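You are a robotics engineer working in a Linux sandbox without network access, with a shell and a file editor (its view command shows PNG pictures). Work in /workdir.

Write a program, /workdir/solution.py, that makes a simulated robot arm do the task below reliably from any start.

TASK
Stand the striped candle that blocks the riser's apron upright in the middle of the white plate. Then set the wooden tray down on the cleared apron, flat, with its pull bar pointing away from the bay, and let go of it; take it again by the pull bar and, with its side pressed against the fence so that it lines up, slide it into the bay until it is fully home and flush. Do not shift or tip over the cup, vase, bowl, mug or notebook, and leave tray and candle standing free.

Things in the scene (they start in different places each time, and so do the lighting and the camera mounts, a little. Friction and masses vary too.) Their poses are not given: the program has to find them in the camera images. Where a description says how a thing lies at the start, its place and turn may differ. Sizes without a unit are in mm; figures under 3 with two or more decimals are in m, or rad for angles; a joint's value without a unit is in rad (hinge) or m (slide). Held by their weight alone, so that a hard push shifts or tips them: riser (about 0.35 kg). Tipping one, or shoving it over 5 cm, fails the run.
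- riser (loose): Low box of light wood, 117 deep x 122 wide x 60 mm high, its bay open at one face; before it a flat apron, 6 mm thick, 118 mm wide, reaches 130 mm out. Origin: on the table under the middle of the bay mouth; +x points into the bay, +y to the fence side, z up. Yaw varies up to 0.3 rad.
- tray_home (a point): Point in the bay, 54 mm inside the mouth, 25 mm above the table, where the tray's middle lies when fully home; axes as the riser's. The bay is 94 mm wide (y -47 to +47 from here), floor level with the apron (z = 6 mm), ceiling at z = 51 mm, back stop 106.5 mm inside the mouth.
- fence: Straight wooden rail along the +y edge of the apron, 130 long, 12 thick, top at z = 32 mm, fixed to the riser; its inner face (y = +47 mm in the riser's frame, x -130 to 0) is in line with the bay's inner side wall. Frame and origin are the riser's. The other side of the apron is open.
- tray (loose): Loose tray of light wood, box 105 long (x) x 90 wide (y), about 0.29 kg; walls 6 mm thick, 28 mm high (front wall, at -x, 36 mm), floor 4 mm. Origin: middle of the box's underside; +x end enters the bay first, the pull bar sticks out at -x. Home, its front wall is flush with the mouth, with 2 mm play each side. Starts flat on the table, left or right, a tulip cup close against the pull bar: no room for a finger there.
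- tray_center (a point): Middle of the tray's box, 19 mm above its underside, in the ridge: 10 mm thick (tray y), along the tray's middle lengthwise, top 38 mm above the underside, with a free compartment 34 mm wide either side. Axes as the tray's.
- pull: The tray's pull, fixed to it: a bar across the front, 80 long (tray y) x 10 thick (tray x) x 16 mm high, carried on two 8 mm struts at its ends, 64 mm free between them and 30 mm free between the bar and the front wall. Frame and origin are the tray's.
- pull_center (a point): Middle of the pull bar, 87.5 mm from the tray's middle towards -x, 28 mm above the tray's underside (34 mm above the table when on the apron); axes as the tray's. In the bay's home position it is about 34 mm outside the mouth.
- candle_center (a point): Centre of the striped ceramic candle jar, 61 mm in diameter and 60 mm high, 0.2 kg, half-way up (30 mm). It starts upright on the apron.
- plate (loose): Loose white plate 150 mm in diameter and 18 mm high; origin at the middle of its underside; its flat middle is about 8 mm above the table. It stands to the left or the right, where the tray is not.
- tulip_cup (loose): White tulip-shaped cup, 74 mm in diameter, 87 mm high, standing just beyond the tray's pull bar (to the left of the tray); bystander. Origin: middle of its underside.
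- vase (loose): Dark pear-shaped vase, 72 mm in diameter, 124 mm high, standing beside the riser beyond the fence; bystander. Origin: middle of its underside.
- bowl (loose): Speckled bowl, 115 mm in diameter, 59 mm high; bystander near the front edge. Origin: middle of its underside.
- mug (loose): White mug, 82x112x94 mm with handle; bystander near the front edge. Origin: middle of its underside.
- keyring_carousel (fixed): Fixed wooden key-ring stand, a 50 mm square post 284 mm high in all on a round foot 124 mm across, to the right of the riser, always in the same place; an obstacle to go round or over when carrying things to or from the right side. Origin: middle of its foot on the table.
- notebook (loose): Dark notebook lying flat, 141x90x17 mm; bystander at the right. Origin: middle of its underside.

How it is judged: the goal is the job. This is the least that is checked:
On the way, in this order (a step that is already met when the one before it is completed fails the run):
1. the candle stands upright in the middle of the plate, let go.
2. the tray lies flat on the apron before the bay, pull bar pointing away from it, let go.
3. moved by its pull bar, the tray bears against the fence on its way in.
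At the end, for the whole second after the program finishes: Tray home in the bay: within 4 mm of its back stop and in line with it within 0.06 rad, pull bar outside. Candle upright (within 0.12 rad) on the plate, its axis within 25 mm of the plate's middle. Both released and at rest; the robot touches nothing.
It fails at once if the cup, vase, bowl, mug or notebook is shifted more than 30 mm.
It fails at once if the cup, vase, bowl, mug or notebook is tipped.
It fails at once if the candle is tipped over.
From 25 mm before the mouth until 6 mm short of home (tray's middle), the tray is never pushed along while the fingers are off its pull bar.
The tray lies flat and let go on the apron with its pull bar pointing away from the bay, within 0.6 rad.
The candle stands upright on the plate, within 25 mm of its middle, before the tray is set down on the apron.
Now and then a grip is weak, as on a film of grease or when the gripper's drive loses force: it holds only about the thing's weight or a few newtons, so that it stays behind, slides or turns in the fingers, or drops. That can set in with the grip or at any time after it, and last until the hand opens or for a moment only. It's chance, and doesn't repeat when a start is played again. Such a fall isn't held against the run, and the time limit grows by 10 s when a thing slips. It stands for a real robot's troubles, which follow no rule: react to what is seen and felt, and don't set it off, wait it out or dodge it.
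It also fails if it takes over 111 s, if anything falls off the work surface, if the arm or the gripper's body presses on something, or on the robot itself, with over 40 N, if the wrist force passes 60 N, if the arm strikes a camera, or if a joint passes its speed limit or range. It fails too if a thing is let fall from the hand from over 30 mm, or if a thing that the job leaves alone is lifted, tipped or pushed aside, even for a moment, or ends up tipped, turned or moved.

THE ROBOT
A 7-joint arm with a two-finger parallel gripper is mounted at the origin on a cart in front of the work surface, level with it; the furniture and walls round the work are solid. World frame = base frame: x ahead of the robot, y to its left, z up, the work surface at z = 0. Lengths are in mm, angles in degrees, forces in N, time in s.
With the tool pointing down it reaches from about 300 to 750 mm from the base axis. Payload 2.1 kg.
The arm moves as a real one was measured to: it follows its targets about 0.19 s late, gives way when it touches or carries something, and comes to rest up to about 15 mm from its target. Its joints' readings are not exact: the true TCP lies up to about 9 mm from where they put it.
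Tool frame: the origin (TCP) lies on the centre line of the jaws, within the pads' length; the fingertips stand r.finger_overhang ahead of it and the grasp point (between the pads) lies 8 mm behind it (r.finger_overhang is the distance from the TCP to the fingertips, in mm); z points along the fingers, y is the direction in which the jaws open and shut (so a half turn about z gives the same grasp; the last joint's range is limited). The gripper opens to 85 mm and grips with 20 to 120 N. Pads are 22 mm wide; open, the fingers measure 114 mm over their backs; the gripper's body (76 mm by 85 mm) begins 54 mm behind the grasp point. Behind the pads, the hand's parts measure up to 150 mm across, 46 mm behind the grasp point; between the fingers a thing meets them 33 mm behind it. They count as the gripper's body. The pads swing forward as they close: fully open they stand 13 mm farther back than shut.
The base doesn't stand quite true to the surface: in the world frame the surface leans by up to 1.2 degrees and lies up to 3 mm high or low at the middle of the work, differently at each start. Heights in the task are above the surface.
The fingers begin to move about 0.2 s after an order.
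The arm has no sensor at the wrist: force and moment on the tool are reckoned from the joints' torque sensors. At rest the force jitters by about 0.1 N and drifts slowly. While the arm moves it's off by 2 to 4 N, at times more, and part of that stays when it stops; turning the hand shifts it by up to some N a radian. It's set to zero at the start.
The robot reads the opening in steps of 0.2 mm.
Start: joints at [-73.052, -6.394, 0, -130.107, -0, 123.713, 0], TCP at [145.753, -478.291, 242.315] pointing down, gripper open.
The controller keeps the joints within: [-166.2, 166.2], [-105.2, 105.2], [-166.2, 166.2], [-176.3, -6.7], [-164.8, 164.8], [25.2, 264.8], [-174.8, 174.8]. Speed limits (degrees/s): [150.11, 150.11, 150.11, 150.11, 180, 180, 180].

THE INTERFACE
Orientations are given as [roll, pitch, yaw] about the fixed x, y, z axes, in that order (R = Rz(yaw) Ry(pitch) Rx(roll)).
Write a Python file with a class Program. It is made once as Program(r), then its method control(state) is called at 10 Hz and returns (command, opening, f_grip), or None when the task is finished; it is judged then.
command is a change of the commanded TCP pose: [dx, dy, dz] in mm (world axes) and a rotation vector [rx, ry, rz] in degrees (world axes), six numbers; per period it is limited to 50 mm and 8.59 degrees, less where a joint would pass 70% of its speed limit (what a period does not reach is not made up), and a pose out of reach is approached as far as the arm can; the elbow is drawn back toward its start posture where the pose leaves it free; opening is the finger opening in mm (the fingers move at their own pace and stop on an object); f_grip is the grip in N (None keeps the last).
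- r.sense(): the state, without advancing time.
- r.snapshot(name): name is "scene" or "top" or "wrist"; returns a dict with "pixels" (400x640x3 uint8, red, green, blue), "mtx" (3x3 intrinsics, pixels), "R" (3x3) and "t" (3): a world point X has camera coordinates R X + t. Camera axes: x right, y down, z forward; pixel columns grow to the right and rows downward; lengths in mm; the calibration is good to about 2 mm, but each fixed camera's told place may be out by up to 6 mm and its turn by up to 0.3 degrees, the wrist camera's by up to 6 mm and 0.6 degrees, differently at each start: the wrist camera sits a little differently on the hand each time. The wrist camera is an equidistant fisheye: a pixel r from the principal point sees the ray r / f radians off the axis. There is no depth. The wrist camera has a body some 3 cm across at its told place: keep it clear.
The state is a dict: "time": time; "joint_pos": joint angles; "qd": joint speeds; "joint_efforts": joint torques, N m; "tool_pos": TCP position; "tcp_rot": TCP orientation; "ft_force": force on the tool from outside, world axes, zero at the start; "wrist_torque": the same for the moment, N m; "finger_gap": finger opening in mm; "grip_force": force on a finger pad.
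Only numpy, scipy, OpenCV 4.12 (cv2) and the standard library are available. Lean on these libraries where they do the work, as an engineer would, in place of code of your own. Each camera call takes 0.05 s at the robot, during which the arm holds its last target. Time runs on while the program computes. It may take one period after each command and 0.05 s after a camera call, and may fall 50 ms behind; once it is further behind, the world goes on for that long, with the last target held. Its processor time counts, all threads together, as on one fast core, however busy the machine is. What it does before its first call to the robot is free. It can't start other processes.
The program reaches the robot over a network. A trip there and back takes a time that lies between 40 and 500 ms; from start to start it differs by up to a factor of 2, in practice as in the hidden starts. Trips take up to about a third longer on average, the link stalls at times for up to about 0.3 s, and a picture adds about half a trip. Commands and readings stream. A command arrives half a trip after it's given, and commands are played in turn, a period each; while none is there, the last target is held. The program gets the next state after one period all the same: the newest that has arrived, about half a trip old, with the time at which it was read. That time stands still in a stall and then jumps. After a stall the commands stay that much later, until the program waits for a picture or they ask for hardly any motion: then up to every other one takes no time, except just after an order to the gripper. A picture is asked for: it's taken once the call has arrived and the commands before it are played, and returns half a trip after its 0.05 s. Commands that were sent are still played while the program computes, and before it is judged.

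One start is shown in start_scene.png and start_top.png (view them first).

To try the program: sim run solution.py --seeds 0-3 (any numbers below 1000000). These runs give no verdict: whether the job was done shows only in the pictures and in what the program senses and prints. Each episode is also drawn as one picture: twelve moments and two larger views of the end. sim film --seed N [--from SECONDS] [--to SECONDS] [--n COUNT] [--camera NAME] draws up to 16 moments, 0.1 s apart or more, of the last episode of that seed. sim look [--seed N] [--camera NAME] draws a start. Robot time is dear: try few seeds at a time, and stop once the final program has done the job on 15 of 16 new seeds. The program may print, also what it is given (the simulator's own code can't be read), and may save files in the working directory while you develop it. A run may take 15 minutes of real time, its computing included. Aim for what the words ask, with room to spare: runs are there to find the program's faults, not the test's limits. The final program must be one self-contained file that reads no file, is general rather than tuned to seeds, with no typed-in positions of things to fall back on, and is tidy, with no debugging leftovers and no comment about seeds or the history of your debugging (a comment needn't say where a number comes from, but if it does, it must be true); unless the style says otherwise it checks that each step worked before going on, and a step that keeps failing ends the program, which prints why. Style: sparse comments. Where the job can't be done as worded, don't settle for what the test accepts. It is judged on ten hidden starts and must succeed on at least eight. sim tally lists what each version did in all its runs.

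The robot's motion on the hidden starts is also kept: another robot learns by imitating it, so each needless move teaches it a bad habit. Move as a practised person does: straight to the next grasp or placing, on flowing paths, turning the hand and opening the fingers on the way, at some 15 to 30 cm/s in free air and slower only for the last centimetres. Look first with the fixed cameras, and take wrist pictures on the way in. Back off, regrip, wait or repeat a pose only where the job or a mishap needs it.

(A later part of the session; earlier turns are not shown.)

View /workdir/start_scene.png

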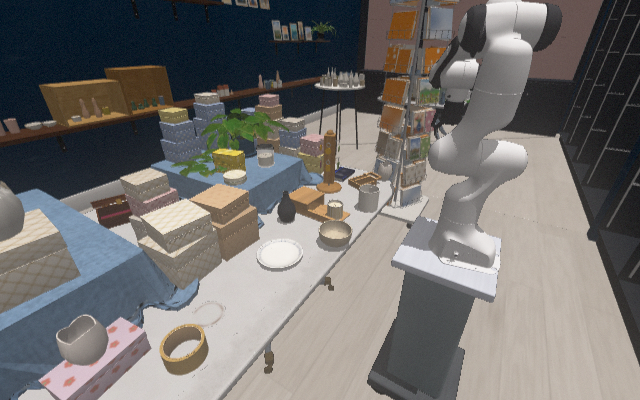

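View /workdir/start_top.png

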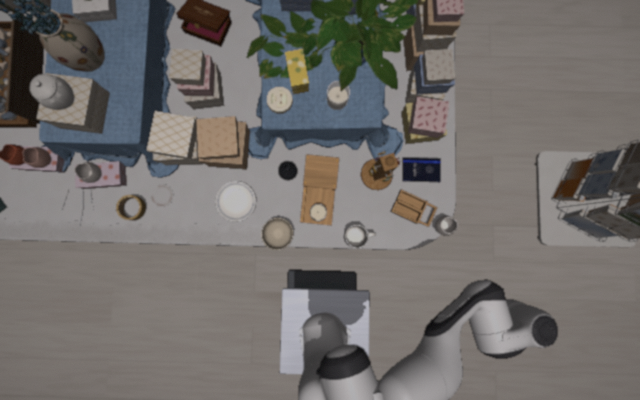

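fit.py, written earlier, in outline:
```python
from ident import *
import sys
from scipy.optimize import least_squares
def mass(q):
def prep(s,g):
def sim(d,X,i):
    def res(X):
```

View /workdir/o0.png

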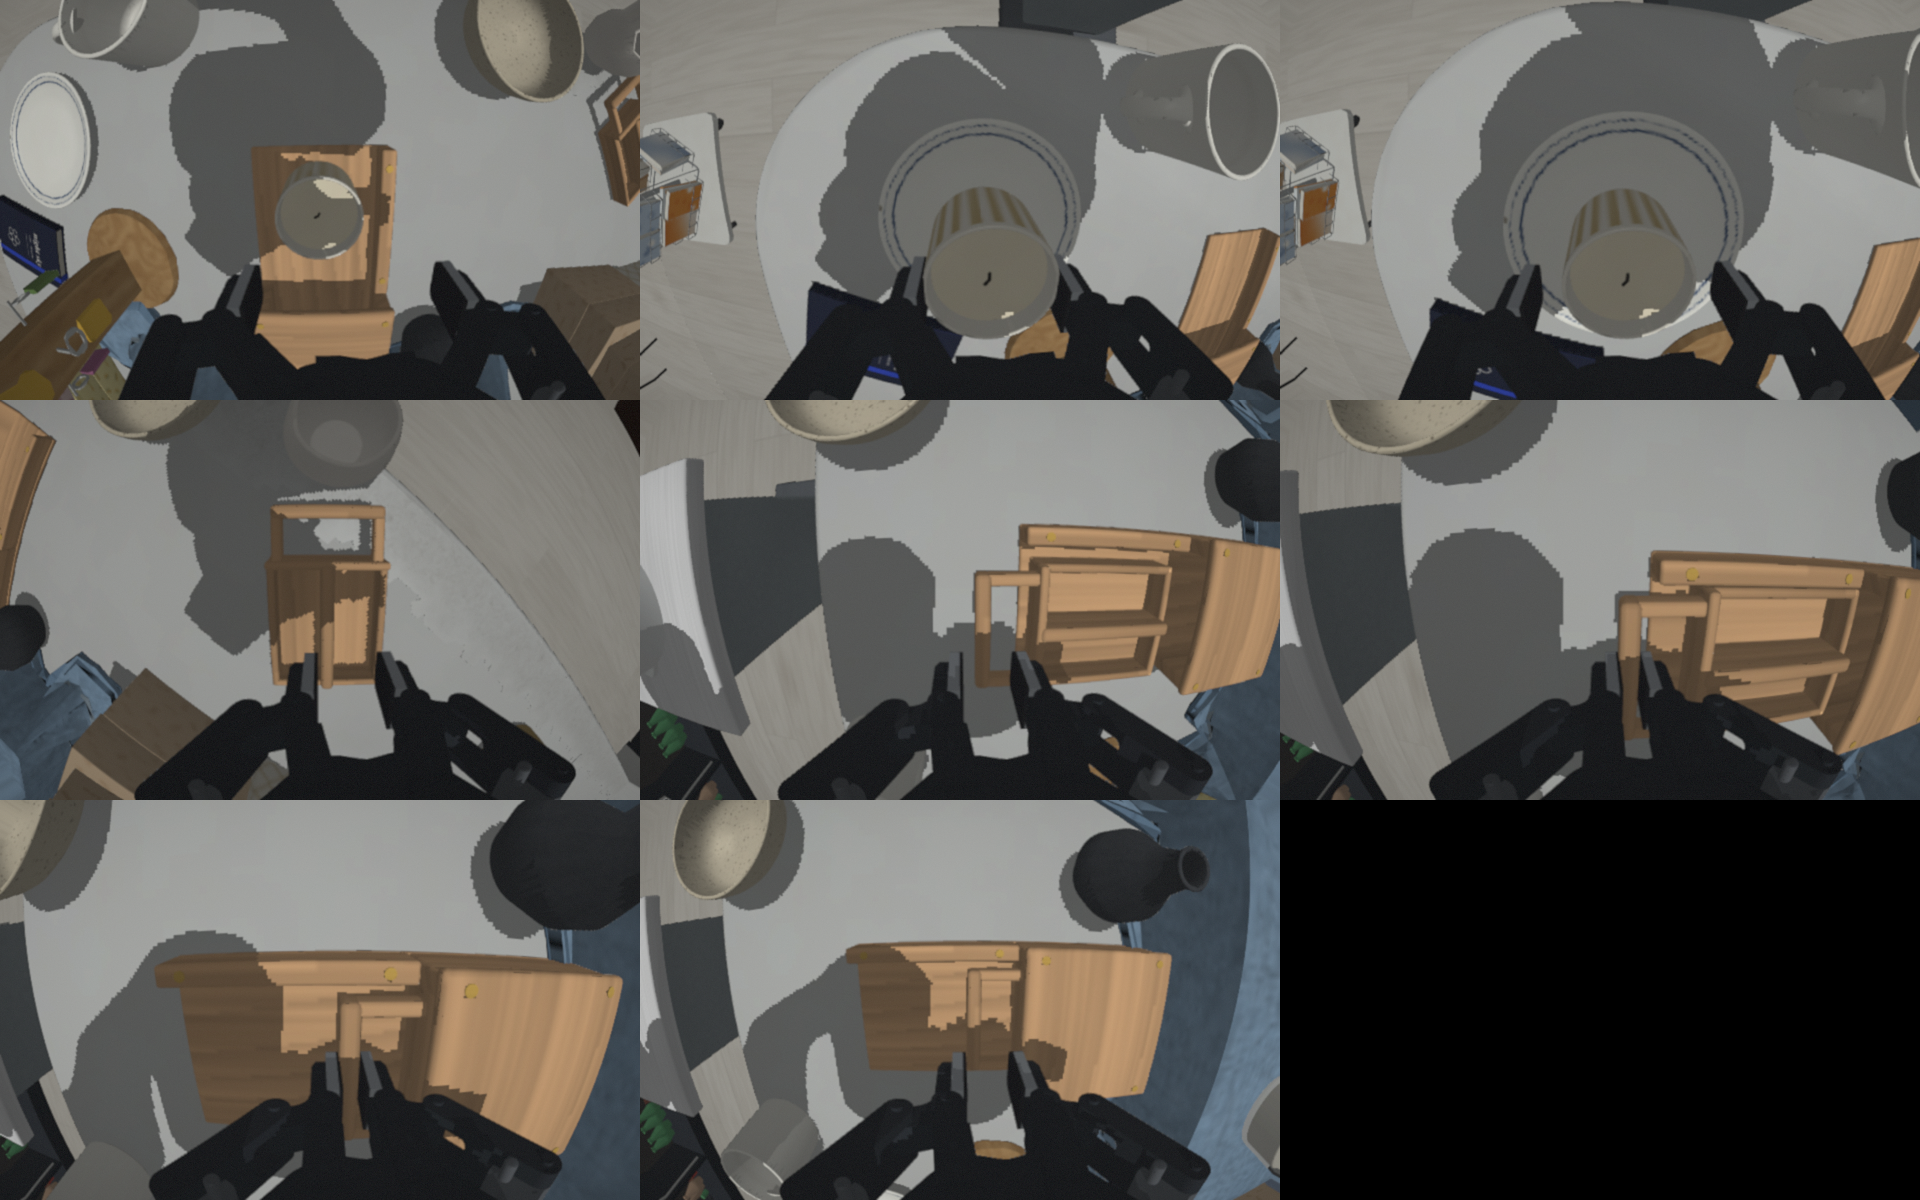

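```bash
cd /workdir; cat > fit2.py <<'E'
import os; os.environ['OMP_NUM_THREADS']=os.environ['OPENBLAS_NUM_THREADS']='1'
from fit import *
from multiprocessing import Pool
GS=(.04,.06,.08)
def emulc(cmds,g):
    q=Q0.copy(); p,R,_=fk(q); out=[]
    for c in cmds:
        p=p+c[:3]/1000; w=np.radians(c[3:]); w=w/max(1,np.linalg.norm(w)/.15); R=Rot.from_rotvec(w).as_matrix()@R
        for it in range(3):
            a,B,J=fk(q); Ji=np.linalg.pinv(J); dq=Ji@np.r_[p-a,Rot.from_matrix(R@B.T).as_rotvec()]
            if it==0: dq-=g*q[2]*(np.eye(7)-Ji@J)[2]
            q=q+dq
        out.append(q)
    return np.array(out)
def segs(sts,cmds,pics,ok,load):
    t=np.array([s['time'] for s in sts]); q=np.radians([s['joint_pos'] for s in sts]); qd=np.array([emulc(cmds,g) for g in GS])
    cuts=sorted(set([0,len(t)]+list(pics)+[k for k in range(1,len(t)) if ok[k]!=ok[k-1]])); out=[]
    for a,b in zip(cuts,cuts[1:]):
        if b-a<12 or not ok[a]: continue
        s0=a+1 if a in pics or a==0 else a
        k=np.arange(s0,b); tc=np.percentile(t[k]-.1*k,60)+.1*np.arange(max(a-8,0),b)
        if a in pics: tc[:a-max(a-8,0)]-=1
        if np.abs(q[s0+1]-q[s0]).max()>.004: continue
        T=np.arange(t[s0],t[b-1]+.1,DT); qq=np.array([np.interp(T,t,q[:,j]) for j in range(7)]).T
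        out.append(dict(t=t[k],q=q[k],qd=qd[:,max(a-8,0):b],tc=tc,T=T,J=np.array([fk(x)[2] for x in qq]),M=np.array([mass(x) for x in qq]),Jm=np.array([fk(x)[2] for x in q[k]]),load=load[(a+b)//2]))
    return out
def from_probe(s):
    log,pics=pickle.load(open('data/p%s.pkl'%KEY[s],'rb'))
    P=np.vstack([[145.753,-478.291,242.315,np.radians(-73.052)]]+[np.r_[l[1],l[2]] for l in log]); d=np.diff(P,axis=0)
    t=np.array([l[0]['time'] for l in log])
    return segs([l[0] for l in log],np.c_[d[:,:3],np.zeros((len(d),2)),np.degrees(d[:,3])],[int(np.searchsorted(t,p[2]['time']))-1 for p in pics[2:]],[True]*len(log),[0]*len(log))
def from_run(f):
    log,shots=pickle.load(open(f,'rb')); n=len(log); ok=np.ones(n,bool); last=0
    for k,l in enumerate(log):
        if l['st']['grip_force']>1 and (not l['load'] or l['contact']): ok[k]=False
        if k and l['load']>log[k-1]['load']: ok[k:k+4]=False
        if k and l['load']<log[k-1]['load']: ok[k-3:k+8]=False
    return segs([l['st'] for l in log],np.array([l['cmd'][0] for l in log]),[s[3] for s in shots[2:]],ok,[l['load'] for l in log])
P0=np.array([40,30,50,25,35,25,10, 400,15, 4,6,5,5,3,2,1, 37,2, 1,1,1,1,.5,.4,.3, .3,.3,.3,.3,.1,.1,.1, 1.])
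NP=len(P0)
X0=np.r_[np.log(P0),np.zeros(7),2.,.06,.07]
SG=np.r_[np.full(NP,4.),np.full(7,15),1,20,20]
def sim2(d,X,lag):
    P=np.exp(X[:,:NP]);B=len(X);T=d['T'];QD=np.zeros((len(T),B,7))
    for b in range(B):
        u=(X[b,NP+8]-.06)/.02; A=d['qd']; qd=A[1]+u*(A[2]-A[0])/2+u*u*(A[2]+A[0]-2*A[1])/2
        r=np.clip(X[b,NP+9],.01,.0999); knots=np.stack([d['tc']+.05-r/2,d['tc']+.05+r/2],1).ravel()
        v=np.stack([np.vstack([qd[:1],qd[:-1]]),qd],1).reshape(-1,7)
        for j in range(7): QD[:,b,j]=np.interp(T-lag[b],knots,v[:,j])
    q=np.tile(d['q'][0],(B,1));v=np.zeros((B,7));out=[];I=np.eye(7);f=P[:,18:25]
    for k in range(len(T)):
        out.append(q);J=d['J'][k];A=J[:3].T@J[:3];C=J[3:].T@J[3:]
        K=P[:,:7,None]*I+P[:,7,None,None]*A+P[:,8,None,None]*C
        D=P[:,9:16,None]*I+P[:,16,None,None]*A+P[:,17,None,None]*C
        M=d['M'][k]*P[:,32,None,None]+P[:,25:32,None]*I+A*d['load']/9.81
        H=M/DT+D
        r=(M@v[...,None]/DT+K@(QD[k]-q)[...,None])[...,0]+X[:,NP:NP+7]-J[2]*(X[:,NP+7,None]+d['load'])
        for it in range(6):
            for j in range(7):
                u=r[:,j]-(H[:,j]*v).sum(1)+H[:,j,j]*v[:,j]
                v[:,j]=(u-np.clip(u,-f[:,j],f[:,j]))/H[:,j,j]
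        q=q+v*DT
    out=np.array(out); u=(d['t']-T[0])/DT; k=np.minimum(u.astype(int),len(T)-2); a=(u-k)[:,None,None]
    e=out[k]*(1-a)+out[k+1]*a-d['q'][:,None]
    sp=np.abs(np.gradient(d['q'],axis=0)).max(1)*10
    ec=np.einsum('kij,kbj->kbi',d['Jm'][:,:3],e)*1000
    return (np.concatenate([np.degrees(e)*3,ec],2)/(1+sp/.25)[:,None,None]).transpose(1,0,2).reshape(B,-1),ec
N=len(X0)
h=np.r_[np.full(NP+7,.02),.05,.002,.01]
def one(a):
    i,x,l,j=a
    if not j: return sim2(Ds[i],x[None],[l])[0][0]
    R=sim2(Ds[i],np.vstack([x,x+np.diag(h),x]),[l]*(N+1)+[l+.005])[0]; return ((R[1:]-R[0])/np.r_[h,.005][:,None]).T
if __name__=='__main__':
    Ds=sum([from_probe(s) for s in range(3)]+[from_run(f) for f in sys.argv[1:]],[]); print(len(Ds),[len(d['t']) for d in Ds])
    pool=Pool(4); S=len(Ds)
    def res(x): return np.concatenate(pool.map(one,[(i,x[:N],x[N+i],0) for i in range(S)])+[(x[:N]-X0)*SG,(x[N:]-.25)*5])
    def jac(x):
        rows=[]
        for i,j in enumerate(pool.map(one,[(i,x[:N],x[N+i],1) for i in range(S)])):
            r=np.zeros((len(j),N+S)); r[:,:N]=j[:,:N]; r[:,N+i]=j[:,N]; rows.append(r)
        return np.vstack(rows+[np.diag(np.r_[SG,np.full(S,5)])])
    x0=np.load('x2.npy')[:N] if os.path.exists('x2.npy') else X0
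    o=least_squares(res,np.r_[x0,np.full(S,.25)],jac,loss='soft_l1',max_nfev=30,verbose=1,x_scale=np.r_[h,np.full(S,.005)])
    x=o.x;P=np.exp(x[:NP]);print('Kq',P[:7],P[7:9],'\nD',P[9:16],P[16:18],'\nf',P[18:25],'\narm',P[25:],'\nbias',x[NP:NP+7],'w,g,ramp',x[NP+7:N]*[1,100,1],'\nlag',x[N:]);np.save('x2.npy',x)
    print(np.array([np.sqrt((sim2(d,x[None,:N],[x[N+i]])[1]**2).mean()) for i,d in enumerate(Ds)]))
E
time python3 fit2.py data/r57565.pkl
```

```text
27 [24, 11, 19, 54, 44, 39, 124, 24, 11, 19, 54, 44, 39, 124, 24, 11, 19, 54, 44, 124, 29, 24, 19, 33, 24, 22, 24]
The maximum number of function evaluations is exceeded.
Function evaluations 30, initial cost 1.0572e+04, final cost 1.3894e+03, first-order optimality 6.41e+01.
Kq [39.79 52.33 29.73 24.43 88.33 65.79  9.11] [295.93   5.93] 
D [ 7.83  9.86  6.32  7.86 12.45  7.11  1.33] [28.36  1.06] 
f [0.78 1.19 0.67 0.65 1.81 1.87 0.21] 
arm [0.43 0.88 0.11 0.36 0.1  0.21 0.05 0.63] 
bias [-0.19  0.57 -0.17 -0.11  0.04  0.28  0.01] w,g,ramp [1.59 7.94 0.07] 
lag [0.34 0.31 0.35 0.34 0.32 0.31 0.43 0.25 0.1  0.27 0.28 0.27 0.28 0.31 0.29 0.22 0.32 0.3  0.31 0.31 0.32 0.33 0.35 0.31 0.31 0.34 0.35]
[3.38 0.54 0.61 1.39 1.14 0.6  0.76 1.33 0.27 0.73 1.34 0.89 0.61 0.89 1.17 0.73 0.83 1.4  2.39 1.21 3.35 1.01 1.93 2.15 1.12 1.86 1.08]

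real	1m19.448s
user	3m48.569s
sys	0m0.938s
```

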